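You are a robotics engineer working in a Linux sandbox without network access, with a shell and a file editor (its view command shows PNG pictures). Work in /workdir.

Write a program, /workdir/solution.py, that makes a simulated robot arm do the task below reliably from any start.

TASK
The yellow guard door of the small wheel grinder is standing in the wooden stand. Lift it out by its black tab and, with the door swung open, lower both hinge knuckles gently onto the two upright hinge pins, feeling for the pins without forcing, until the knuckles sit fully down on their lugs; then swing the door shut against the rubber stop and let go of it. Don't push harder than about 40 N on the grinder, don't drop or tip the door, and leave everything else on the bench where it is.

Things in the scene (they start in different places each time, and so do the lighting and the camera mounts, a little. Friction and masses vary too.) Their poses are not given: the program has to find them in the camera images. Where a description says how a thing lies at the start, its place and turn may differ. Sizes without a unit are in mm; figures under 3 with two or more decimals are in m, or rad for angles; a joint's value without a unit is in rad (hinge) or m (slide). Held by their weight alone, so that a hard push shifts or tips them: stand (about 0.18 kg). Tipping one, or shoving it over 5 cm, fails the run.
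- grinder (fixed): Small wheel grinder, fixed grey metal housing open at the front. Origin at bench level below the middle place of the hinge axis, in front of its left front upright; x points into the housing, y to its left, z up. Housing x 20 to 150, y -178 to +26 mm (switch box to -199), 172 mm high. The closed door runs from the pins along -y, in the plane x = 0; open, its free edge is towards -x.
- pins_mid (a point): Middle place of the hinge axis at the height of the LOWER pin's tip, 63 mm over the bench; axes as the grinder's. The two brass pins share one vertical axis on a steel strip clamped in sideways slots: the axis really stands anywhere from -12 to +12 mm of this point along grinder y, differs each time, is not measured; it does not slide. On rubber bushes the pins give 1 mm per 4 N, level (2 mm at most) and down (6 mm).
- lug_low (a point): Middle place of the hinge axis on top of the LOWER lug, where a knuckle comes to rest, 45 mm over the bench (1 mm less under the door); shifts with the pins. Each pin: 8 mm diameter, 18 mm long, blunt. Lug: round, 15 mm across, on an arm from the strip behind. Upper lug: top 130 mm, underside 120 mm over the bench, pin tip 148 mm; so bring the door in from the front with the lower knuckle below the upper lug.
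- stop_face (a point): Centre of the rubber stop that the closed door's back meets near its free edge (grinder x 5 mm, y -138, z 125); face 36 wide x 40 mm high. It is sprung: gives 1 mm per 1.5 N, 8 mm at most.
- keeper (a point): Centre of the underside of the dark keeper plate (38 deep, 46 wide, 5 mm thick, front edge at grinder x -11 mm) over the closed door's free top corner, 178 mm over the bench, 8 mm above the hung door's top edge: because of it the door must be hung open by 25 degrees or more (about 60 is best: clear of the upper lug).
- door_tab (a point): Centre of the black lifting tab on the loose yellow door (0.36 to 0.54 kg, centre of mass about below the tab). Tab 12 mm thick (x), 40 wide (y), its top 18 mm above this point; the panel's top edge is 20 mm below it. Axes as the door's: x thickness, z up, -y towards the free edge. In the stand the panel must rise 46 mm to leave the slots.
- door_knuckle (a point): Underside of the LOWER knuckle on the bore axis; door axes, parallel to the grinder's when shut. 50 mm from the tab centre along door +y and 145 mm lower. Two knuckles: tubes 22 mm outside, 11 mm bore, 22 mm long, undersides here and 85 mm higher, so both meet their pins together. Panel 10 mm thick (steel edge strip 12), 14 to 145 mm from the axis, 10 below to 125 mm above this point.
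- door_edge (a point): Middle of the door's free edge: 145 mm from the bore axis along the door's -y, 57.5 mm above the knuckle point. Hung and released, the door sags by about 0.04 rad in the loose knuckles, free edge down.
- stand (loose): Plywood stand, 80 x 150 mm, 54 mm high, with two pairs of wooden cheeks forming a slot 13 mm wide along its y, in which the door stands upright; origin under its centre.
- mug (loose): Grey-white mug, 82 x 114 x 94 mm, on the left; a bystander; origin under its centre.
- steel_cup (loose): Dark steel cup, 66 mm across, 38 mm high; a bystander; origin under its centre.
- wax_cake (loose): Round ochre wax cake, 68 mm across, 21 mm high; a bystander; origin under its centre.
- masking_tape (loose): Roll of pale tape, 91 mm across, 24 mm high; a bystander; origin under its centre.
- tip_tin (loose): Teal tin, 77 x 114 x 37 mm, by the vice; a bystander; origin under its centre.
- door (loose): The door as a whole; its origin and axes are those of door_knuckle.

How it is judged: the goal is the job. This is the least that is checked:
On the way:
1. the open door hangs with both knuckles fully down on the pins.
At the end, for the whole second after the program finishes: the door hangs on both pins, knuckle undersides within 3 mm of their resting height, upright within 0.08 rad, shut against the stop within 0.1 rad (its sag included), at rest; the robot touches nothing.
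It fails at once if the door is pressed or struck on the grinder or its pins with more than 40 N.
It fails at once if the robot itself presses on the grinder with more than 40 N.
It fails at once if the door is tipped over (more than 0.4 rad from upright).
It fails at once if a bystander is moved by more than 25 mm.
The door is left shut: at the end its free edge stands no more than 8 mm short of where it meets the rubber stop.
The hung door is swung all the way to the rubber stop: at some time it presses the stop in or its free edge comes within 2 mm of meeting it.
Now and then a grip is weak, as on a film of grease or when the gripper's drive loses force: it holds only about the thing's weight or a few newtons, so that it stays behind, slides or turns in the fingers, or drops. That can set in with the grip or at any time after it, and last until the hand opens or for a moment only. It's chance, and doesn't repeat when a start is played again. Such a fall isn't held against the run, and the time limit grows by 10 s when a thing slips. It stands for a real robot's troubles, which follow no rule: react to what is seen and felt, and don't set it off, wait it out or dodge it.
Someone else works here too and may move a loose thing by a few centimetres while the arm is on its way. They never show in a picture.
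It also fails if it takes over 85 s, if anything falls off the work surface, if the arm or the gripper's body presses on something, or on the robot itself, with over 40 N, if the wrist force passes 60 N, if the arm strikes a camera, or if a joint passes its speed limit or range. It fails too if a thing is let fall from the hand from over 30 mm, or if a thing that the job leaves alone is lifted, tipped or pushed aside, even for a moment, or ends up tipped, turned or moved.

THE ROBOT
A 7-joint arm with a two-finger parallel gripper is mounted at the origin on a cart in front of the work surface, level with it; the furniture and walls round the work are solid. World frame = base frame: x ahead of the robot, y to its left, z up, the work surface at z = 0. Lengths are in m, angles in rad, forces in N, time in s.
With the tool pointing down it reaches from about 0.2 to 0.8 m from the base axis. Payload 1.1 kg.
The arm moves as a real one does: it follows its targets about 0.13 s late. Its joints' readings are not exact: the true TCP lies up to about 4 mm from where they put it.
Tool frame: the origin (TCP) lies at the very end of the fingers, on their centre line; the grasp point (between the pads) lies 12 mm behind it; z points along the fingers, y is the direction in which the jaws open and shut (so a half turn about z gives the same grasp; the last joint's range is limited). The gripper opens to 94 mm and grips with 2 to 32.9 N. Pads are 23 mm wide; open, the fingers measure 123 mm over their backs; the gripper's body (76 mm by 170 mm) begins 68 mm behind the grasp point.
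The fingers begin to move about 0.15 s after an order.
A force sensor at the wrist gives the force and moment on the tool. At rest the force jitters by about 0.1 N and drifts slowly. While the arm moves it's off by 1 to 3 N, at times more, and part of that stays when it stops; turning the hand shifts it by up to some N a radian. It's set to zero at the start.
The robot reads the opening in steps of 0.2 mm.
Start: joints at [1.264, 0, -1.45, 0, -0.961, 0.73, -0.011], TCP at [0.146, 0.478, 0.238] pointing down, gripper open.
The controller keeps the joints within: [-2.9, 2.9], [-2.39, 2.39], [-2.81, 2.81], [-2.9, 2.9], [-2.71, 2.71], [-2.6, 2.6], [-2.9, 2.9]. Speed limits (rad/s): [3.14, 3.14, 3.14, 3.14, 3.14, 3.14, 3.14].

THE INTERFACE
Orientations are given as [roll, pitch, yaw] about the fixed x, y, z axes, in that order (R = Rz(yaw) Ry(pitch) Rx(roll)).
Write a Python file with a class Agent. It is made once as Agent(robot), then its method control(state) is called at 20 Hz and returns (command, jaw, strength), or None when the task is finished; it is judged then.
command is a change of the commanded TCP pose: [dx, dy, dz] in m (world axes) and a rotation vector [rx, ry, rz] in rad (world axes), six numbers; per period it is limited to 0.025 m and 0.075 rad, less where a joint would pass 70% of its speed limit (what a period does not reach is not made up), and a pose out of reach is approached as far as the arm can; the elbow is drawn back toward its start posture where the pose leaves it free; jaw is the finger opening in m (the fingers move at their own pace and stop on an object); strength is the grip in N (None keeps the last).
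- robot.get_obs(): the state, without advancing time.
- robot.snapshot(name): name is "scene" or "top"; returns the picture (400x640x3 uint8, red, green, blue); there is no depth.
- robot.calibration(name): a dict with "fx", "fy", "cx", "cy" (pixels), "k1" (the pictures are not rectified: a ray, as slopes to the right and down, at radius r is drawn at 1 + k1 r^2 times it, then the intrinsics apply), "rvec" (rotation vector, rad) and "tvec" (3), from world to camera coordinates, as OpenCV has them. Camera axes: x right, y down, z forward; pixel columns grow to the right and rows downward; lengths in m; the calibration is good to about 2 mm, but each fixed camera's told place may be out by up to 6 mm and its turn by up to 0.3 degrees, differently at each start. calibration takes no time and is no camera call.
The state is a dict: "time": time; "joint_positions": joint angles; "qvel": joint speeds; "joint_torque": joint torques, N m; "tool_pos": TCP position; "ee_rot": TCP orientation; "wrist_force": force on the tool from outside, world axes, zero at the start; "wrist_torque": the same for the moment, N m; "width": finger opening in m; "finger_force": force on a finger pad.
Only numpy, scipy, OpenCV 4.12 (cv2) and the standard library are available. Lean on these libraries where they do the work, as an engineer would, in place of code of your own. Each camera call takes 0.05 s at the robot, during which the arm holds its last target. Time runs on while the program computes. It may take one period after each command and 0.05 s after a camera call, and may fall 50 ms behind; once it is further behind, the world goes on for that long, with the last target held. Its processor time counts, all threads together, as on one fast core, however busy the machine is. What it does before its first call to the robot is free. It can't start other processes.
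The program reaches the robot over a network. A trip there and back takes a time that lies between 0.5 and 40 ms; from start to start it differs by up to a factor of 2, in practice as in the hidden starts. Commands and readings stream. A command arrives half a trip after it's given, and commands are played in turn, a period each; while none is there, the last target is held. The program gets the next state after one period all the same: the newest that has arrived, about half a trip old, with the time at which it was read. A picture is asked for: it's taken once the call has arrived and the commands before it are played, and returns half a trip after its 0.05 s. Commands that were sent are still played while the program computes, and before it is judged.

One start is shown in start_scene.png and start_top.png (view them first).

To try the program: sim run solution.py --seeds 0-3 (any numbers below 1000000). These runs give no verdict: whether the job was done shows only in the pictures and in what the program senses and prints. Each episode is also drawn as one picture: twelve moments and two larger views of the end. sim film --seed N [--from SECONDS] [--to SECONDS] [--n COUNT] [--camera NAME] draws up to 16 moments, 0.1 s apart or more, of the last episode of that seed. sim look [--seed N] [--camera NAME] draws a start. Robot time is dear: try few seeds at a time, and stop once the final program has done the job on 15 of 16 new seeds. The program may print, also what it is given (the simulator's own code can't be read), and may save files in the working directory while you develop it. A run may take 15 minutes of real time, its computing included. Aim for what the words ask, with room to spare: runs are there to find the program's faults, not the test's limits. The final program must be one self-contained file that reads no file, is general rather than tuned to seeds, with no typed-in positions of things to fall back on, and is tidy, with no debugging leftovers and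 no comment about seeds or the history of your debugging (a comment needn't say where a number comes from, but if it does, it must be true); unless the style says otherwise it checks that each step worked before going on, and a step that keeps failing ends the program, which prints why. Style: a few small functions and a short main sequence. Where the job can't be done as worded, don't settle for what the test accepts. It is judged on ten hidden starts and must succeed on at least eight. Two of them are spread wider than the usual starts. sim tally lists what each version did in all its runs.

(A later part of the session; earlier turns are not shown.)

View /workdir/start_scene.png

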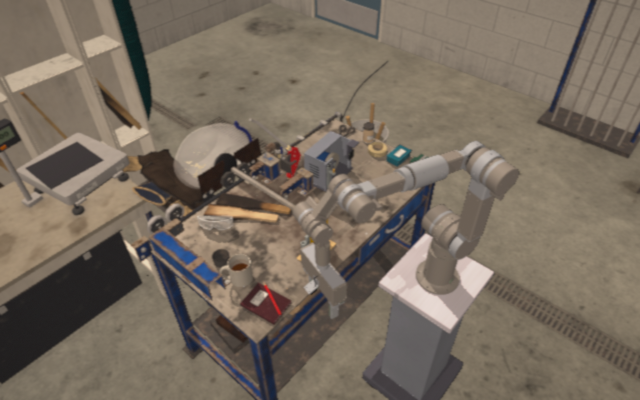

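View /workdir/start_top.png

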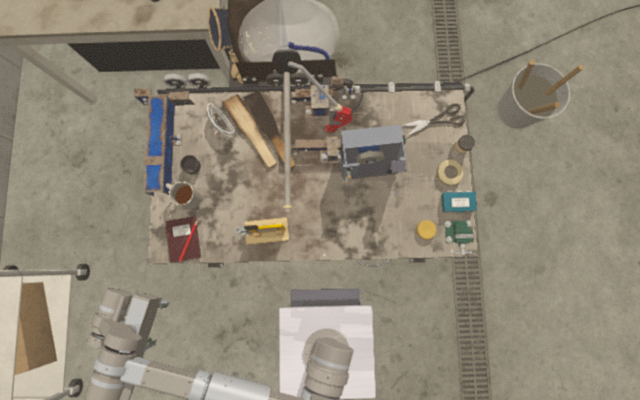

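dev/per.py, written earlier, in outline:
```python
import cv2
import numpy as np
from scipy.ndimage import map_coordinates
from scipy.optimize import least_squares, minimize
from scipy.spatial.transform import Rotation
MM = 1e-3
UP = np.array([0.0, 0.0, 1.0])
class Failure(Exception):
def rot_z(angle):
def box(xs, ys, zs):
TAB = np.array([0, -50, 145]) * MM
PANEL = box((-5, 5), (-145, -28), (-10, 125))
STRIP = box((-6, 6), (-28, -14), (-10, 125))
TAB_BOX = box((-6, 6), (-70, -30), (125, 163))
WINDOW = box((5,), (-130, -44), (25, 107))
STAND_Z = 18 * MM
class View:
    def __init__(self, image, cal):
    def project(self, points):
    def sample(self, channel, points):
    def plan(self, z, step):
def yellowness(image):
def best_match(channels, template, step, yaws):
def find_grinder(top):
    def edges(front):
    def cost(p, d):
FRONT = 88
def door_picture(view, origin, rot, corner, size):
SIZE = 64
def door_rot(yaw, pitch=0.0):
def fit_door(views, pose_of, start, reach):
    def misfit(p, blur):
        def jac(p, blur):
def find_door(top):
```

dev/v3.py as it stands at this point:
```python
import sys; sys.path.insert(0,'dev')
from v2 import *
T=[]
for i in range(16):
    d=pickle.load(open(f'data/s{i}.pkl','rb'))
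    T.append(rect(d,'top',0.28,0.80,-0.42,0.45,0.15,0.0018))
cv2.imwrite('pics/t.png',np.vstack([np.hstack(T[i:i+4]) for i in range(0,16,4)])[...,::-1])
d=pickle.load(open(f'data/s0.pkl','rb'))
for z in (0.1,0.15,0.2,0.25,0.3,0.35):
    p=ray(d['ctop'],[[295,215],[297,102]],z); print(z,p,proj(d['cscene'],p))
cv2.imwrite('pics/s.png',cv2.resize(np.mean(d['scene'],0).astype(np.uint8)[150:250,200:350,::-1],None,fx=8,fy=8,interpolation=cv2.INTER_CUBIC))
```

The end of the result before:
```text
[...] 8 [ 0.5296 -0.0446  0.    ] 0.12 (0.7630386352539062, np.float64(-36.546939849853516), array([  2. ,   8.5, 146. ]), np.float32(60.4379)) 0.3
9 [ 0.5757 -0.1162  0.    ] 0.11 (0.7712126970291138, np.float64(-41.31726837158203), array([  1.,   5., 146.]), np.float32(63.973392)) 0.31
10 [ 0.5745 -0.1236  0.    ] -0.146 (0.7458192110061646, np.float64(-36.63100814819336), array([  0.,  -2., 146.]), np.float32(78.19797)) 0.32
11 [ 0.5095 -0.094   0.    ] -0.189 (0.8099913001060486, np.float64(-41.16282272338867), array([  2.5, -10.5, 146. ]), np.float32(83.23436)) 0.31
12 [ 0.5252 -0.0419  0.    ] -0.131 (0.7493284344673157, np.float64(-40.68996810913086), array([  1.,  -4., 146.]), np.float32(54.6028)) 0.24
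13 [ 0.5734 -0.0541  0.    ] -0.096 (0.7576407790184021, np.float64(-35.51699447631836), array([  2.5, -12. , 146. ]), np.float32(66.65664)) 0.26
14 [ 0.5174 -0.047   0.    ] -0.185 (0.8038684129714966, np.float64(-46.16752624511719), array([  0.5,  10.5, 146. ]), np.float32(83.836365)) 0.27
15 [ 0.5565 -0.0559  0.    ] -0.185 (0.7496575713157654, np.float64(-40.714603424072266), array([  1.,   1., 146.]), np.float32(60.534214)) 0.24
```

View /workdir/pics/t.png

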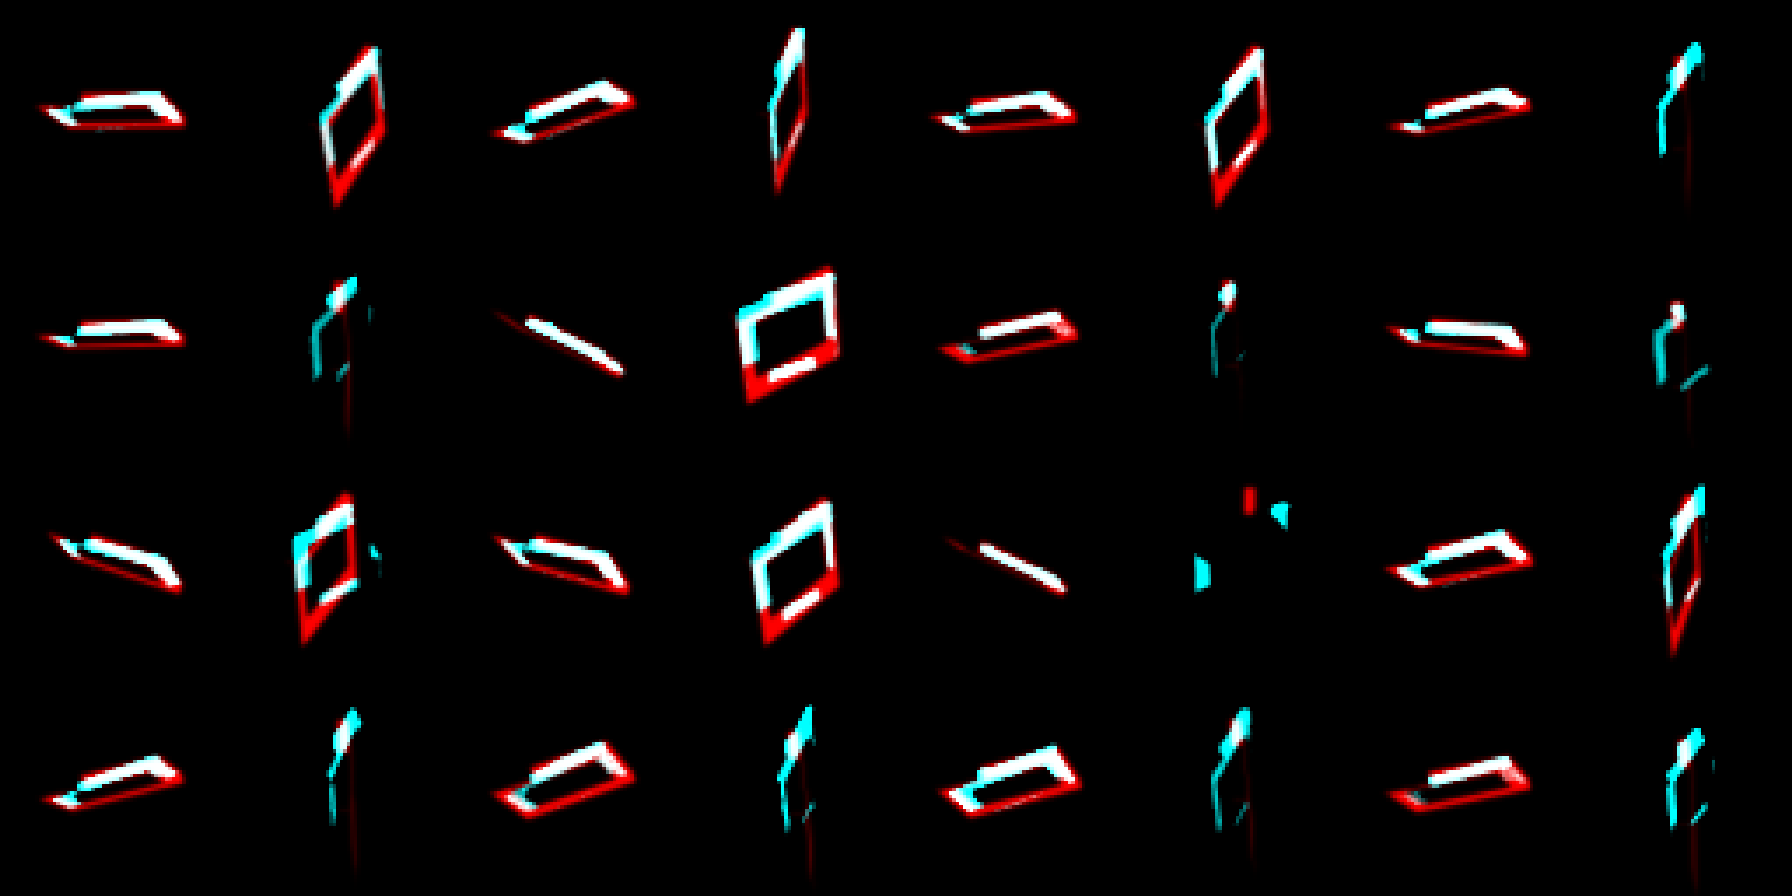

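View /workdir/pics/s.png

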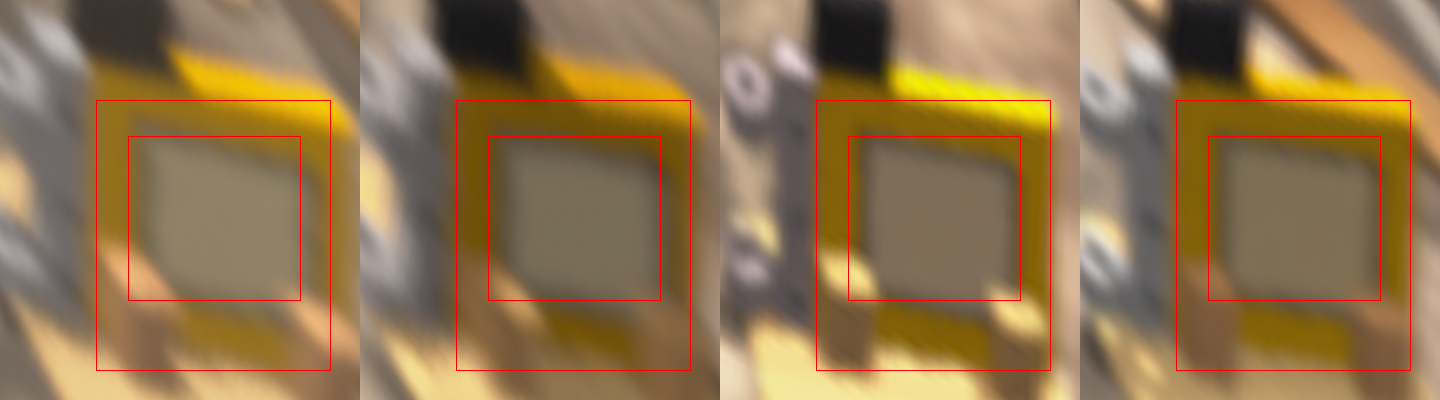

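```bash
cd /workdir; cat dev/per.py > dev/x1.py; cat >> dev/x1.py <<'E'
import pickle
def tool_rot(door_yaw):
    return Rotation.from_euler("xyz",[np.pi,0,door_yaw-np.pi/2])
class Agent:
    def __init__(s, robot):
        s.r=robot; s.g=None; s.log=[]; s.pics=[]; s.jaw=0.094; s.tag=''
    def control(s, st):
        s.st=st
        if s.g is None:
            s.p=np.array(st['tool_pos']); s.R=Rotation.from_euler('xyz',st['ee_rot']); s.g=s.main()
        s.log.append((s.tag,st,s.p.copy()))
        c=next(s.g,None)
        if c is None:
            pickle.dump((s.log,s.pics),open('/workdir/data/x1_%d.pkl'%int(abs(s.r.calibration('top')['tvec'][0])*1e5),'wb')); return None
        return c,s.jaw,32.9
    def look(s,n): return View(s.r.snapshot(n).astype(np.float32),s.r.calibration(n))
    def snap(s):
        s.pics.append((s.tag,s.st,{n:(s.r.snapshot(n),s.r.calibration(n)) for n in ('top','scene')}))
    def step(s,p,R):
        c=np.r_[p-s.p,(R*s.R.inv()).as_rotvec()]; s.p=p; s.R=R; return c
    def wait(s,t):
        for _ in range(int(t*20)): yield np.zeros(6)
    def move(s,p,R=None,v=0.25):
        R=R or s.R; p0,R0=s.p,s.R; rv=(R*R0.inv()).as_rotvec()
        n=int(20*max(1.57*np.linalg.norm(p-p0)/v,1.57*np.linalg.norm(rv)/1.0,0.4))
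        for i in range(1,n+1):
            a=.5-.5*np.cos(np.pi*i/n); yield s.step(p0+a*(p-p0),Rotation.from_rotvec(a*rv)*R0)
    def main(s):
        top=s.look('top'); o,gy,pin,_=find_grinder(top); p0=find_door(top)[0]; print(o,gy,pin,p0)
        tab=np.array([p0[0]*MM,p0[1]*MM,0.163]); R=tool_rot(p0[2]/100)
        s.tag='go'; yield from s.move(tab+0.07*UP,R); yield from s.wait(.5); s.snap()
        s.tag='down'; yield from s.move(tab-0.010*UP,v=.1); yield from s.wait(.5); s.snap()
        s.tag='close'
        for w in np.r_[np.linspace(.094,.04,8),np.linspace(.04,.008,32)]:
            s.jaw=w; yield np.zeros(6)
        s.jaw=0; yield from s.wait(.8); s.snap()
        s.tag='lift'; yield from s.move(s.p+0.09*UP,v=.08); yield from s.wait(1); s.snap()
        pin=np.array([pin[0],pin[1],0]); G=rot_z(gy)
        def tcp(k,op): return pin+G@k+rot_z(gy-op)@TAB-0.010*UP
        s.tag='carry'; yield from s.move(tcp([-.05,0,.108],1.05),tool_rot(gy-1.05)); yield from s.wait(1); s.snap()
        s.tag='stage'; yield from s.move(tcp([-.05,0,.053],1.05),v=.1); yield from s.wait(1); s.snap()
        s.tag='yaw0'; yield from s.move(tcp([-.05,0,.053],0.1),tool_rot(gy-.1)); yield from s.wait(1); s.snap()
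        s.tag='back'; yield from s.move(tcp([-.035,0,.053],1.05),tool_rot(gy-1.05)); yield from s.wait(1)
        for v in (0.01,0.004):
            s.tag='probe'; f0=s.st['wrist_force']
            for i in range(int(0.035/v*20) if v>.005 else 70):
                yield s.step(s.p+G[:,0]*v/20,s.R)
                if np.linalg.norm(s.st['wrist_force']-f0)>2.5: break
            s.tag='hold'; yield from s.wait(1); s.snap()
            s.tag='ret'; yield from s.move(s.p-G[:,0]*.007,v=.02); yield from s.wait(1)
E
sim run dev/x1.py --seeds 0-1; ls data pics
```

```text
seed 0: ran (32.54 s, 0.51 s of it while the program computed)
  peaks (forces smoothed over 0.04 s; joint_speed as a share of its limit): {'wrist_N': 7.48, 'joint_speed': 0.34}
  printed:
    [ 0.55591799 -0.12088452  0.        ] -0.1982646420942028 [ 0.55925758 -0.11441559  0.146     ] [519.81656059 342.46828398  10.72242755]
seed 1: ran (33.27 s, 0.38 s of it while the program computed)
  peaks (forces smoothed over 0.04 s; joint_speed as a share of its limit): {'wrist_N': 7.05, 'joint_speed': 0.34}
  printed:
    [ 0.53901493 -0.0388247   0.        ] 0.18226824037635858 [ 0.54412686 -0.04449198  0.146     ] [412.62588712 346.72206341  39.05784858]
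seed 0 drawn, picture: /workdir/pics/film_18_0.png
seed 1 drawn, picture: /workdir/pics/film_18_1.png
2 run
data:
s0.pkl
s1.pkl
s10.pkl
s11.pkl
s12.pkl
s13.pkl
s14.pkl
s15.pkl
s2.pkl
s3.pkl
s4.pkl
s5.pkl
s6.pkl
s7.pkl
s8.pkl
s9.pkl
x1_1366.pkl
x1_1984.pkl

pics:
film_18_0.png
film_18_1.png
look_1.png
s.png
t.png
```

```bash
cd /workdir; python3 -c "import matplotlib; print('mpl')"; cat > dev/p1.py <<'E'
import sys; sys.path.insert(0,'dev')
from per import *
import pickle
rows=[]
for f in ('1984','1366'):
    log,pics=pickle.load(open(f'data/x1_{f}.pkl','rb'))
    for n in ('top','scene'):
        r=[]
        for tag,st,p in pics[:8]:
            v=View(*p[n]); u,w=v.project(st['tool_pos']-[0,0,.04]).astype(int)
            im=cv2.resize(v.image[w-45:w+45,u-40:u+40],None,fx=3,fy=3,interpolation=cv2.INTER_CUBIC)
            cv2.circle(im,tuple(((v.project(st['tool_pos'])-[u-40,w-45]+.5)*3).astype(int)),2,(255,0,0),-1)
            cv2.putText(im,tag,(3,15),0,.6,(255,0,0),2); r.append(im)
        rows.append(np.hstack(r))
cv2.imwrite('pics/t.png',np.vstack(rows)[...,::-1])
np.set_printoptions(suppress=True,precision=3,linewidth=200)
log,pics=pickle.load(open(f'data/x1_1984.pkl','rb'))
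for i,(tag,st,p) in enumerate(log):
    if i%4==0: print(tag,round(st['time'],2),(st['tool_pos']*1e3).round(1),((p-st['tool_pos'])*1e3).round(1),st['wrist_force'].round(2),st['wrist_torque'],round(st['width']*1e3,1),round(st['finger_force'],1))
E
python3 dev/p1.py
```

View /workdir/pics/t.png

View /workdir/pics/film_18_0.png

```text
 0.0 [145.6 477.9 237.7] [0. 0. 0.] [0. 0. 0.] [-0.002 -0.001 -0.002] 94.0 0.0
go 0.46 [145.6 477.8 237.7] [ 6.1 -2.2 -0.1] [-0.18 -0.13 -0.02] [-0.005  0.01  -0.004] 94.0 0.0
go 0.66 [155.3 474.8 237.7] [14.3 -5.6 -0.3] [-0.59  0.39  0.07] [0.008 0.025 0.001] 94.0 0.0
go 0.86 [177.8 466.9 238.3] [20.5 -8.  -1.3] [ 0.03 -0.78 -0.17] [-0.005  0.02   0.005] 94.0 0.0
go 1.06 [208.6 454.  238.3] [27.1 -8.7 -1.8] [-0.49  0.66 -0.13] [0.014 0.023 0.002] 94.0 0.0
go 1.26 [247.7 439.2 238.7] [31.8 -9.8 -2.7] [-0.61  0.2   0.05] [-0.002  0.015  0.001] 94.0 0.0
go 1.46 [292.6 423.1 238.3] [ 34.1 -10.7  -2.8] [-0.24 -0.13 -0.62] [-0.005  0.006 -0.006] 94.0 0.0
go 1.66 [340.1 406.1 237.7] [ 34.3 -10.9  -2.9] [-0.1   0.28  0.18] [ 0.014  0.022 -0.001] 94.0 0.0
go 1.86 [387.1 389.1 237.2] [ 32.2 -10.3  -3. ] [ 0.24 -0.56 -0.27] [ 0.005  0.01  -0.001] 94.0 0.0
go 2.06 [430.4 373.4 236.8] [28.1 -8.8 -3. ] [-0.27  0.06 -0.1 ] [-0.01   0.015  0.003] 94.0 0.0
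go 2.26 [467.3 360.  236.4] [22.2 -6.5 -3. ] [-0.16  0.33  0.37] [0.002 0.009 0.005] 94.0 0.0
go 2.46 [495.2 349.8 236. ] [15.  -3.8 -2.9] [-0.43  0.12 -0.4 ] [-0.006  0.009  0.   ] 94.0 0.0
go 2.66 [513.7 344.  235. ] [ 5.7 -1.4 -2. ] [-0.23  0.07 -0.15] [-0.009 -0.001  0.003] 94.0 0.0
go 2.86 [519.8 342.2 233.9] [ 0.1  0.3 -0.9] [-0.6  -0.02 -0.1 ] [-0.007  0.015 -0.002] 94.0 0.0
go 3.06 [520.1 342.3 234.1] [-0.3  0.2 -1.1] [-0.44  0.04 -0.19] [0.001 0.019 0.01 ] 94.0 0.0
down 3.38 [519.9 342.9 233.9] [-0.1 -0.4 -1.2] [-0.48 -0.06 -0.25] [-0.01  0.01 -0.  ] 94.0 0.0
down 3.58 [520.3 343.1 233.8] [-0.5 -0.6 -8.4] [-0.84 -0.25 -0.11] [-0.022  0.049 -0.005] 94.0 0.0
down 3.78 [521.5 343.9 224.9] [ -1.7  -1.4 -14.9] [-0.45 -0.27  0.44] [-0.004  0.018 -0.007] 94.0 0.0
down 3.98 [520.3 343.1 204.7] [ -0.5  -0.6 -14.3] [-0.89  0.26  0.33] [0.006 0.021 0.006] 94.0 0.0
down 4.18 [520.  342.9 184.5] [ -0.2  -0.4 -12.9] [-0.42 -0.42 -0.23] [0.008 0.02  0.002] 94.0 0.0
down 4.38 [519.9 342.8 166.9] [-0.  -0.3 -9. ] [-1.18  0.26 -0.42] [-0.006  0.027 -0.001] 94.0 0.0
down 4.58 [519.8 342.7 156.1] [-0.  -0.3 -3.1] [-0.37  0.05 -0.27] [-0.006  0.015  0.014] 94.0 0.0
down 4.78 [520.  342.9 153.9] [-0.2 -0.4 -0.9] [-0.71  0.09 -0.15] [-0.006  0.017  0.002] 94.0 0.0
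down 4.98 [520.1 343.  153.9] [-0.3 -0.5 -0.9] [-0.63  0.19 -0.21] [ 0.003  0.026 -0.007] 94.0 0.0
close 5.31 [520.2 343.  154. ] [-0.4 -0.5 -1. ] [-0.72  0.04 -0.19] [-0.005  0.014 -0.001] 94.0 0.0
close 5.51 [520.2 343.  153.9] [-0.4 -0.6 -0.9] [-0.72  0.03 -0.  ] [-0.005  0.022  0.001] 84.6 0.0
close 5.71 [520.3 343.1 153.9] [-0.5 -0.6 -0.9] [-0.64 -0.03 -0.05] [ 0.001  0.021 -0.004] 54.6 0.0
close 5.91 [520.3 343.1 153.9] [-0.5 -0.6 -0.9] [-0.69  0.12 -0.13] [-0.006  0.011 -0.001] 38.9 0.0
close 6.11 [520.3 343.1 153.7] [-0.5 -0.6 -0.7] [-0.71  0.04 -0.  ] [-0.002  0.025  0.007] 34.4 0.0
close 6.31 [519.9 342.8 153. ] [-0.1 -0.4 -0. ] [-0.68  0.07 -0.26] [0.004 0.017 0.002] 30.3 0.0
close 6.51 [519.8 342.8 153. ] [ 0.  -0.3  0. ] [-0.64  0.06 -0.06] [ 0.006  0.007 -0.003] 26.3 0.0
close 6.71 [519.7 342.7 153. ] [ 0.1 -0.2  0. ] [-0.59  0.25 -0.17] [0.009 0.021 0.003] 22.1 0.0
close 6.91 [519.7 342.7 153. ] [ 0.2 -0.2  0. ] [-0.65  0.34 -0.12] [ 0.009  0.021 -0.001] 18.0 0.0
close 7.11 [519.6 342.6 153. ] [ 0.2 -0.2  0. ] [-0.67  0.36 -0.14] [ 0.001  0.02  -0.   ] 13.8 0.0
close 7.31 [519.7 342.6 152.9] [ 0.2 -0.2  0.1] [-0.27 -0.12 -0.19] [-0.075 -0.037  0.007] 11.8 32.9
close 7.51 [519.7 342.6 152.9] [ 0.2 -0.2  0.1] [-0.46 -0.03 -0.24] [-0.081 -0.029  0.003] 11.8 32.9
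close 7.71 [519.7 342.7 153. ] [ 0.1 -0.2  0. ] [-0.43 -0.18 -0.1 ] [-0.081 -0.033  0.004] 11.8 32.9
close 7.91 [519.6 342.6 152.9] [ 0.2 -0.2  0.1] [-0.27  0.06  0.7 ] [-0.032 -0.076 -0.   ] 11.8 32.9
lift 8.23 [519.6 342.6 152.9] [ 0.2 -0.1  0.8] [-0.1   0.15  0.83] [-0.027 -0.078  0.005] 11.8 32.9
lift 8.43 [519.  342.3 153.3] [0.8 0.2 6. ] [-0.69 -0.05 -5.47] [-0.007 -0.012  0.   ] 11.8 32.9
lift 8.63 [519.3 342.4 159.6] [ 0.5  0.1 10.3] [-0.39 -0.45 -6.2 ] [-0.011 -0.006 -0.001] 11.8 32.9
lift 8.83 [519.8 342.7 173.8] [ 0.  -0.3 10.3] [-0.64  0.23 -5.57] [-0.006  0.009  0.001] 11.8 32.9
lift 9.03 [520.  342.9 190.2] [-0.2 -0.4  9.8] [-0.63 -0.5  -4.52] [-0.02   0.02  -0.001] 11.8 32.9
lift 9.23 [520.  342.9 206.4] [-0.2 -0.4  9.3] [-0.74  0.16 -5.33] [-0.004  0.015 -0.007] 11.8 32.9
lift 9.43 [520.  342.9 221.5] [-0.2 -0.4  7.6] [-0.7   0.2  -4.84] [-0.007  0.026  0.003] 11.8 32.9
lift 9.63 [520.1 342.9 233.6] [-0.2 -0.5  4.9] [-0.16 -0.1  -4.99] [-0.005  0.004 -0.001] 11.8 32.9
lift 9.83 [520.  342.9 241.3] [-0.2 -0.4  1.6] [-0.37  0.04 -4.76] [-0.011  0.006 -0.003] 11.8 32.9
lift 10.03 [520.  342.9 243.7] [-0.1 -0.4 -0.7] [-0.56 -0.03 -5.05] [-0.017  0.011 -0.003] 11.8 32.9
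lift 10.23 [519.8 342.7 243.7] [ 0.  -0.3 -0.7] [-0.59 -0.08 -4.94] [-0.021  0.007 -0.003] 11.8 32.9
lift 10.43 [519.7 342.7 243.7] [ 0.1 -0.2 -0.7] [-0.47 -0.17 -4.99] [-0.02  -0.    -0.001] 11.8 32.9
lift 10.63 [519.6 342.6 243.7] [ 0.2 -0.1 -0.7] [-0.47 -0.11 -4.81] [-0.011 -0.     0.001] 11.8 32.9
lift 10.83 [519.5 342.6 243.6] [ 0.3 -0.1 -0.6] [-0.56 -0.08 -4.86] [-0.014  0.006  0.005] 11.8 32.9
carry 11.16 [519.8 342.8 244.6] [-0.4 -3.4 -1.6] [-0.6   0.19 -5.64] [-0.004 -0.005  0.   ] 11.8 32.9
carry 11.36 [521.2 337.8 247.5] [ -3.4 -11.8  -4.5] [-0.67  0.39 -4.98] [ 0.038 -0.005  0.004] 11.8 32.9
carry 11.56 [517.8 319.8 245. ] [ -2.9 -17.2  -2. ] [-0.9   0.26 -5.09] [0.022 0.032 0.003] 11.8 32.9
carry 11.76 [514.1 292.6 244.4] [ -3.2 -22.4  -1.4] [-0.34 -0.12 -4.67] [ 0.024  0.012 -0.005] 11.8 32.9
carry 11.96 [509.6 257.6 244.4] [ -3.6 -27.2  -1.4] [ 0.6   0.13 -5.58] [0.024 0.001 0.004] 11.8 32.9
carry 12.16 [504.4 215.9 244.5] [ -4.  -31.   -1.5] [-0.05  0.54 -5.79] [0.017 0.01  0.005] 11.8 32.9
carry 12.36 [498.6 169.4 244.7] [ -4.2 -33.3  -1.7] [ 0.59  0.94 -5.71] [-0.005  0.003  0.003] 11.8 32.9
carry 12.56 [492.5 120.1 244.7] [ -4.2 -34.1  -1.7] [ 0.08  1.26 -5.2 ] [ 0.001  0.009 -0.001] 11.8 32.9
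carry 12.76 [486.3  70.4 244.7] [ -4.1 -33.3  -1.7] [-0.11  0.02 -4.84] [-0.013  0.003  0.002] 11.8 32.9
carry 12.96 [480.4  22.6 244.7] [ -3.8 -30.9  -1.7] [ 0.56 -0.46 -4.4 ] [-0.04   0.     0.005] 11.8 32.9
carry 13.16 [475.  -21.2 244.7] [ -3.3 -26.9  -1.7] [ 0.84 -0.29 -4.67] [-0.037  0.002  0.009] 11.8 32.9
carry 13.36 [470.3 -58.8 244.6] [ -2.6 -21.7  -1.6] [ 1.07 -0.64 -5.29] [-0.055  0.001  0.003] 11.8 32.9
carry 13.56 [465.7 -88.4 244.6] [ -0.9 -15.6  -1.6] [ 0.34 -0.7  -5.33] [-0.077  0.003  0.002] 11.8 32.9
carry 13.76 [ 461.6 -108.2  243.5] [ 1.6 -9.2 -0.5] [ 0.33 -0.64 -5.49] [-0.046  0.069  0.007] 11.8 32.9
carry 13.96 [ 461.3 -118.2  243.2] [ 1.5 -2.2 -0.2] [-0.67 -0.64 -4.7 ] [-0.059  0.059  0.001] 11.8 32.9
carry 14.16 [ 462.6 -119.8  243.5] [ 0.2 -0.7 -0.5] [ 0.71 -0.26 -5.14] [-0.023 -0.025  0.005] 11.8 32.9
carry 14.36 [ 462.7 -119.8  243.6] [ 0.1 -0.7 -0.6] [ 0.4  -0.33 -5.19] [-0.016 -0.001 -0.005] 11.8 32.9
carry 14.56 [ 463.  -119.9  243.8] [-0.2 -0.6 -0.8] [ 0.52 -0.54 -5.05] [-0.024 -0.016  0.003] 11.8 32.9
carry 14.76 [ 463.1 -119.9  243.8] [-0.3 -0.5 -0.8] [ 0.47 -0.45 -5.3 ] [-0.022  0.001  0.001] 11.8 32.9
stage 15.08 [ 463.1 -119.9  243.7] [-0.3 -0.5 -1.2] [ 0.3  -0.27 -5.21] [-0.03   0.     0.004] 11.8 32.9
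stage 15.28 [ 463.6 -120.   243.6] [ -0.7  -0.4 -11.5] [-0.12 -0.18 -5.03] [0.007 0.138 0.001] 11.8 32.9
stage 15.48 [ 464.7 -120.3  229.6] [ -1.8  -0.1 -16.6] [ 0.01 -0.43 -4.46] [-0.016  0.039  0.002] 11.8 32.9
stage 15.68 [ 463.2 -119.9  207.4] [ -0.3  -0.5 -12.2] [ 1.23 -0.39 -5.47] [-0.015 -0.004  0.008] 11.8 32.9
stage 15.88 [ 462.8 -119.8  192.3] [ 0.1 -0.6 -4.3] [ 0.78 -0.23 -5.57] [-0.018  0.001  0.004] 11.8 32.9
stage 16.08 [ 463.  -119.9  188.9] [-0.2 -0.5 -0.9] [ 0.73 -0.38 -5.15] [-0.023 -0.007  0.008] 11.8 32.9
stage 16.28 [ 463.2 -119.9  188.9] [-0.4 -0.5 -0.9] [ 0.37 -0.15 -5.21] [-0.017  0.001  0.01 ] 11.8 32.9
stage 16.48 [ 463.1 -120.4  188.9] [-0.3 -0.  -0.9] [ 0.73 -0.34 -5.22] [-0.014 -0.008  0.013] 11.8 32.9
stage 16.68 [ 463.1 -120.4  188.9] [-0.2 -0.  -0.9] [ 0.57 -0.15 -5.34] [-0.016  0.001  0.01 ] 11.8 32.9
stage 16.88 [ 463.1 -120.4  188.9] [-0.2 -0.  -0.9] [ 0.74 -0.24 -5.2 ] [-0.012 -0.003  0.006] 11.8 32.9
yaw0 17.21 [ 462.8 -120.3  188.5] [ 1.6 -1.6 -0.5] [ 0.68 -0.36 -5.  ] [-0.019 -0.018  0.   ] 11.8 32.9
yaw0 17.41 [ 463.4 -121.1  184.7] [ 5.2 -4.9  3.3] [ 0.3  -0.52 -5.93] [-0.023  0.02  -0.004] 11.8 32.9
yaw0 17.61 [ 467.9 -125.8  183.6] [ 6.9 -6.3  4.4] [ 0.47  0.57 -5.49] [-0.008 -0.008  0.   ] 11.8 32.9
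yaw0 17.81 [ 474.4 -132.3  183.7] [ 7.4 -6.7  4.3] [ 0.3  -0.23 -5.07] [-0.013 -0.004 -0.001] 11.8 32.9
yaw0 18.01 [ 481.4 -139.1  183.6] [ 7.  -6.3  4.4] [-0.02  0.34 -5.4 ] [-0.014 -0.018  0.004] 11.8 32.9
yaw0 18.21 [ 487.5 -145.   183.6] [ 5.7 -5.   4.4] [-0.68 -0.29 -5.55] [-0.03  -0.008  0.003] 11.8 32.9
yaw0 18.41 [ 491.6 -149.   183.5] [ 3.9 -3.2  4.5] [-0.13 -0.05 -4.78] [-0.031 -0.017  0.006] 11.8 32.9
yaw0 18.61 [ 493.4 -150.9  185.1] [ 2.1 -1.5  2.9] [-0.36  0.29 -5.31] [-0.021  0.009  0.003] 11.8 32.9
yaw0 18.81 [ 495.1 -152.1  187.8] [ 0.5 -0.3  0.2] [-0.06  0.43 -5.1 ] [-0.008  0.008 -0.   ] 11.8 32.9
yaw0 19.01 [ 495.4 -152.4  188.6] [ 0.1  0.1 -0.6] [-0.12 -0.07 -5.45] [-0.019  0.011  0.003] 11.8 32.9
yaw0 19.21 [ 495.6 -152.6  188.8] [-0.   0.2 -0.8] [-0.02  0.02 -5.36] [-0.013  0.007 -0.001] 11.8 32.9
yaw0 19.41 [ 495.6 -152.6  188.9] [-0.1  0.2 -0.9] [-0.08  0.08 -5.25] [-0.015  0.012  0.002] 11.8 32.9
back 19.73 [ 495.7 -152.3  188.9] [-0.7  0.7 -0.9] [ 0.    0.28 -5.1 ] [ 0.022 -0.007  0.007] 11.8 32.9
back 19.93 [ 495.8 -152.   188.9] [-2.8  3.6 -0.9] [-0.18  0.13 -5.2 ] [-0.009  0.014  0.002] 11.8 32.9
back 20.13 [ 495.2 -151.8  189. ] [-5.3  8.6 -1. ] [ 0.63 -0.36 -5.17] [-0.021 -0.032  0.006] 11.8 32.9
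back 20.33 [ 491.3 -147.3  189. ] [-5.3 10.2 -1. ] [ 0.5  -0.25 -5.23] [-0.01  -0.009  0.007] 11.8 32.9
back 20.53 [ 487.6 -141.   189.1] [-5.3  9.9 -1.1] [ 0.4  -0.42 -4.92] [-0.028 -0.002  0.007] 11.8 32.9
back 20.73 [ 484.1 -135.1  189.2] [-4.8  8.8 -1.2] [-0.02 -0.11 -5.43] [-0.016  0.01   0.   ] 11.8 32.9
back 20.93 [ 481.7 -130.9  189.3] [-4.   7.2 -1.3] [ 0.27 -0.57 -5.62] [-0.007  0.014  0.005] 11.8 32.9
back 21.13 [ 480.3 -128.3  189.1] [-2.8  4.9 -1.1] [ 0.85 -0.43 -5.08] [-0.057 -0.038  0.004] 11.8 32.9
back 21.33 [ 478.5 -124.6  188.8] [-1.   1.2 -0.8] [ 0.74 -0.19 -4.99] [-0.005  0.003  0.007] 11.8 32.9
back 21.53 [ 478.1 -123.1  188.9] [-0.5 -0.3 -0.9] [ 0.48 -0.01 -5.1 ] [-0.006  0.002  0.002] 11.8 32.9
back 21.73 [ 477.9 -122.7  188.9] [-0.4 -0.7 -0.9] [ 0.72 -0.18 -5.42] [-0.014 -0.004  0.013] 11.8 32.9
back 21.93 [ 477.8 -122.6  188.9] [-0.3 -0.8 -0.9] [ 0.75 -0.21 -5.12] [-0.012 -0.008  0.006] 11.8 32.9
probe 22.13 [ 477.8 -122.6  188.8] [ 0.7 -1.  -0.8] [ 0.72 -0.22 -5.19] [-0.014 -0.008  0.007] 11.8 32.9
probe 22.33 [ 477.8 -122.5  188.8] [ 2.6 -1.4 -0.8] [ 0.75 -0.1  -5.2 ] [-0.009 -0.009  0.006] 11.8 32.9
probe 22.53 [ 478.6 -122.6  188.3] [ 3.9 -1.8 -0.3] [ 0.67 -0.21 -5.23] [-0.014  0.006  0.011] 11.8 32.9
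probe 22.73 [ 482.5 -123.5  188.6] [ 1.9 -1.2 -0.6] [ 0.58 -0.37 -5.13] [-0.026 -0.026  0.007] 11.8 32.9
probe 22.93 [ 485.  -124.   188.6] [ 1.4 -1.1 -0.6] [ 0.45  0.05 -5.12] [-0.014 -0.007 -0.   ] 11.8 32.9
probe 23.13 [ 487.1 -124.5  188.7] [ 1.2 -1.  -0.7] [ 0.71 -0.57 -4.95] [-0.031 -0.01   0.005] 11.8 32.9
probe 23.33 [ 489.  -125.4  188.7] [ 1.2 -0.5 -0.7] [ 0.51 -0.37 -5.11] [-0.044  0.004  0.012] 11.8 32.9
probe 23.53 [ 491.1 -125.8  188.8] [ 1.2 -0.5 -0.8] [ 0.54 -0.1  -5.22] [-0.024 -0.004  0.009] 11.8 32.9
probe 23.73 [ 493.  -126.2  188.8] [ 1.2 -0.5 -0.8] [ 0.4  -0.74 -5.07] [-0.026  0.001  0.002] 11.8 32.9
probe 23.93 [ 495.  -126.6  188.8] [ 1.2 -0.5 -0.8] [ 0.73 -0.44 -5.4 ] [-0.024 -0.001  0.001] 11.8 32.9
probe 24.13 [ 495.9 -126.7  188.5] [ 2.2 -0.8 -0.5] [-1.07  0.34 -5.15] [0.158 0.389 0.076] 11.8 32.9
hold 24.33 [ 496.3 -126.6  188. ] [ 2.3 -1.  -0. ] [-3.48  1.11 -4.36] [0.416 0.934 0.164] 11.8 32.9
hold 24.53 [ 496.4 -126.6  188. ] [ 2.2 -1.  -0. ] [-4.65  1.46 -4.32] [0.489 1.199 0.198] 11.8 32.9
hold 24.73 [ 496.4 -126.6  188. ] [ 2.2 -1.  -0. ] [-4.76  1.48 -4.29] [0.49  1.204 0.2  ] 11.8 32.9
hold 24.93 [ 496.4 -126.6  188. ] [ 2.2 -1.  -0. ] [-4.72  1.62 -4.33] [0.49  1.201 0.196] 11.8 32.9
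hold 25.13 [ 496.4 -126.6  188. ] [ 2.2 -1.  -0. ] [-4.65  1.6  -4.37] [0.486 1.205 0.195] 11.8 32.9
ret 25.46 [ 496.4 -126.6  188. ] [ 0.8 -0.7 -0. ] [-4.9   1.55 -4.43] [0.491 1.201 0.202] 11.8 32.9
ret 25.66 [ 496.4 -126.6  188. ] [-3.2  0.1 -0. ] [-4.35  1.65 -5.39] [0.487 1.149 0.204] 11.8 32.9
ret 25.86 [ 495.8 -126.5  188.8] [-4.1  0.3 -0.8] [-1.09  0.44 -5.28] [0.169 0.391 0.074] 11.8 32.9
ret 26.06 [ 495.1 -126.3  189.9] [-3.4  0.1 -1.9] [ 0.63 -0.62 -4.5 ] [-0.03  -0.017  0.004] 11.8 32.9
ret 26.26 [ 493.5 -125.9  189.3] [-1.7 -0.3 -1.3] [ 0.46 -0.56 -5.13] [-0.016  0.029  0.007] 11.8 32.9
ret 26.46 [ 492.7 -125.7  189. ] [-1.  -0.5 -1. ] [ 0.41 -0.6  -5.11] [-0.025  0.003 -0.001] 11.8 32.9
ret 26.66 [ 492.4 -125.6  188.9] [-0.7 -0.6 -0.9] [ 0.42 -0.51 -5.04] [-0.032  0.005  0.008] 11.8 32.9
probe 26.86 [ 492.3 -125.6  188.8] [-0.4 -0.7 -0.8] [ 0.37 -0.72 -5.22] [-0.026  0.007  0.002] 11.8 32.9
probe 27.06 [ 492.3 -125.6  188.8] [ 0.4 -0.9 -0.8] [ 0.44 -0.73 -5.34] [-0.035  0.004  0.007] 11.8 32.9
probe 27.26 [ 491.9 -125.5  188.8] [ 1.6 -1.1 -0.8] [ 0.63 -0.51 -5.3 ] [-0.018 -0.002  0.003] 11.8 32.9
probe 27.46 [ 491.6 -125.4  188.7] [ 2.7 -1.4 -0.7] [ 0.35 -0.55 -5.33] [-0.025 -0.004  0.013] 11.8 32.9
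probe 27.66 [ 492.9 -125.7  188.4] [ 2.1 -1.2 -0.4] [ 0.53 -0.26 -5.14] [-0.026 -0.007  0.005] 11.8 32.9
probe 27.86 [ 495.  -126.3  188.6] [ 0.9 -0.8 -0.6] [ 0.37 -0.52 -5.11] [-0.023 -0.004  0.005] 11.8 32.9
probe 28.06 [ 495.8 -126.5  188.6] [ 0.9 -0.7 -0.6] [-0.05 -0.26 -4.87] [0.026 0.12  0.02 ] 11.8 32.9
probe 28.26 [ 496.  -126.5  188.4] [ 1.5 -0.8 -0.4] [-1.53  0.51 -5.02] [0.156 0.376 0.067] 11.8 32.9
hold 28.46 [ 496.2 -126.6  188.3] [ 1.5 -0.8 -0.3] [-3.12  1.28 -4.57] [0.351 0.77  0.137] 11.8 32.9
hold 28.66 [ 496.2 -126.6  188.3] [ 1.4 -0.8 -0.3] [-4.04  1.25 -4.41] [0.396 1.037 0.164] 11.8 32.9
hold 28.86 [ 496.3 -126.6  188.3] [ 1.4 -0.8 -0.3] [-4.28  1.58 -4.41] [0.402 1.11  0.171] 11.8 32.9
hold 29.06 [ 496.3 -126.6  188.3] [ 1.4 -0.8 -0.3] [-4.45  1.56 -4.37] [0.401 1.114 0.169] 11.8 32.9
hold 29.26 [ 496.3 -126.6  188.3] [ 1.3 -0.8 -0.3] [-4.47  1.59 -4.56] [0.404 1.114 0.17 ] 11.8 32.9
ret 29.58 [ 496.3 -126.6  188.3] [-0.1 -0.5 -0.3] [-4.39  1.49 -4.47] [0.403 1.116 0.169] 11.8 32.9
ret 29.78 [ 496.3 -126.6  188.3] [-4.1  0.3 -0.3] [-4.21  1.52 -5.11] [0.405 1.078 0.175] 11.8 32.9
ret 29.98 [ 495.6 -126.4  189.1] [-4.9  0.4 -1.1] [-0.3   0.46 -5.31] [0.124 0.283 0.055] 11.8 32.9
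ret 30.18 [ 494.4 -126.1  190. ] [-3.7  0.1 -2. ] [ 0.95 -0.59 -4.64] [-0.015 -0.026  0.004] 11.8 32.9
ret 30.38 [ 492.2 -126.4  189.2] [-1.4  0.3 -1.2] [ 0.88 -0.38 -5.46] [-0.029  0.003  0.009] 11.8 32.9
ret 30.58 [ 491.6 -126.3  189. ] [-0.8  0.3 -1. ] [ 0.84 -0.61 -5.22] [-0.024 -0.011  0.008] 11.8 32.9
ret 30.78 [ 491.3 -126.2  188.8] [-0.5  0.2 -0.8] [ 0.9  -0.25 -4.87] [-0.026 -0.007  0.007] 11.8 32.9
Traceback (most recent call last):
  File "<string>", line 1, in <module>
    import matplotlib; print('mpl')
    ^^^^^^^^^^^^^^^^^
ModuleNotFoundError: No module named 'matplotlib'
```

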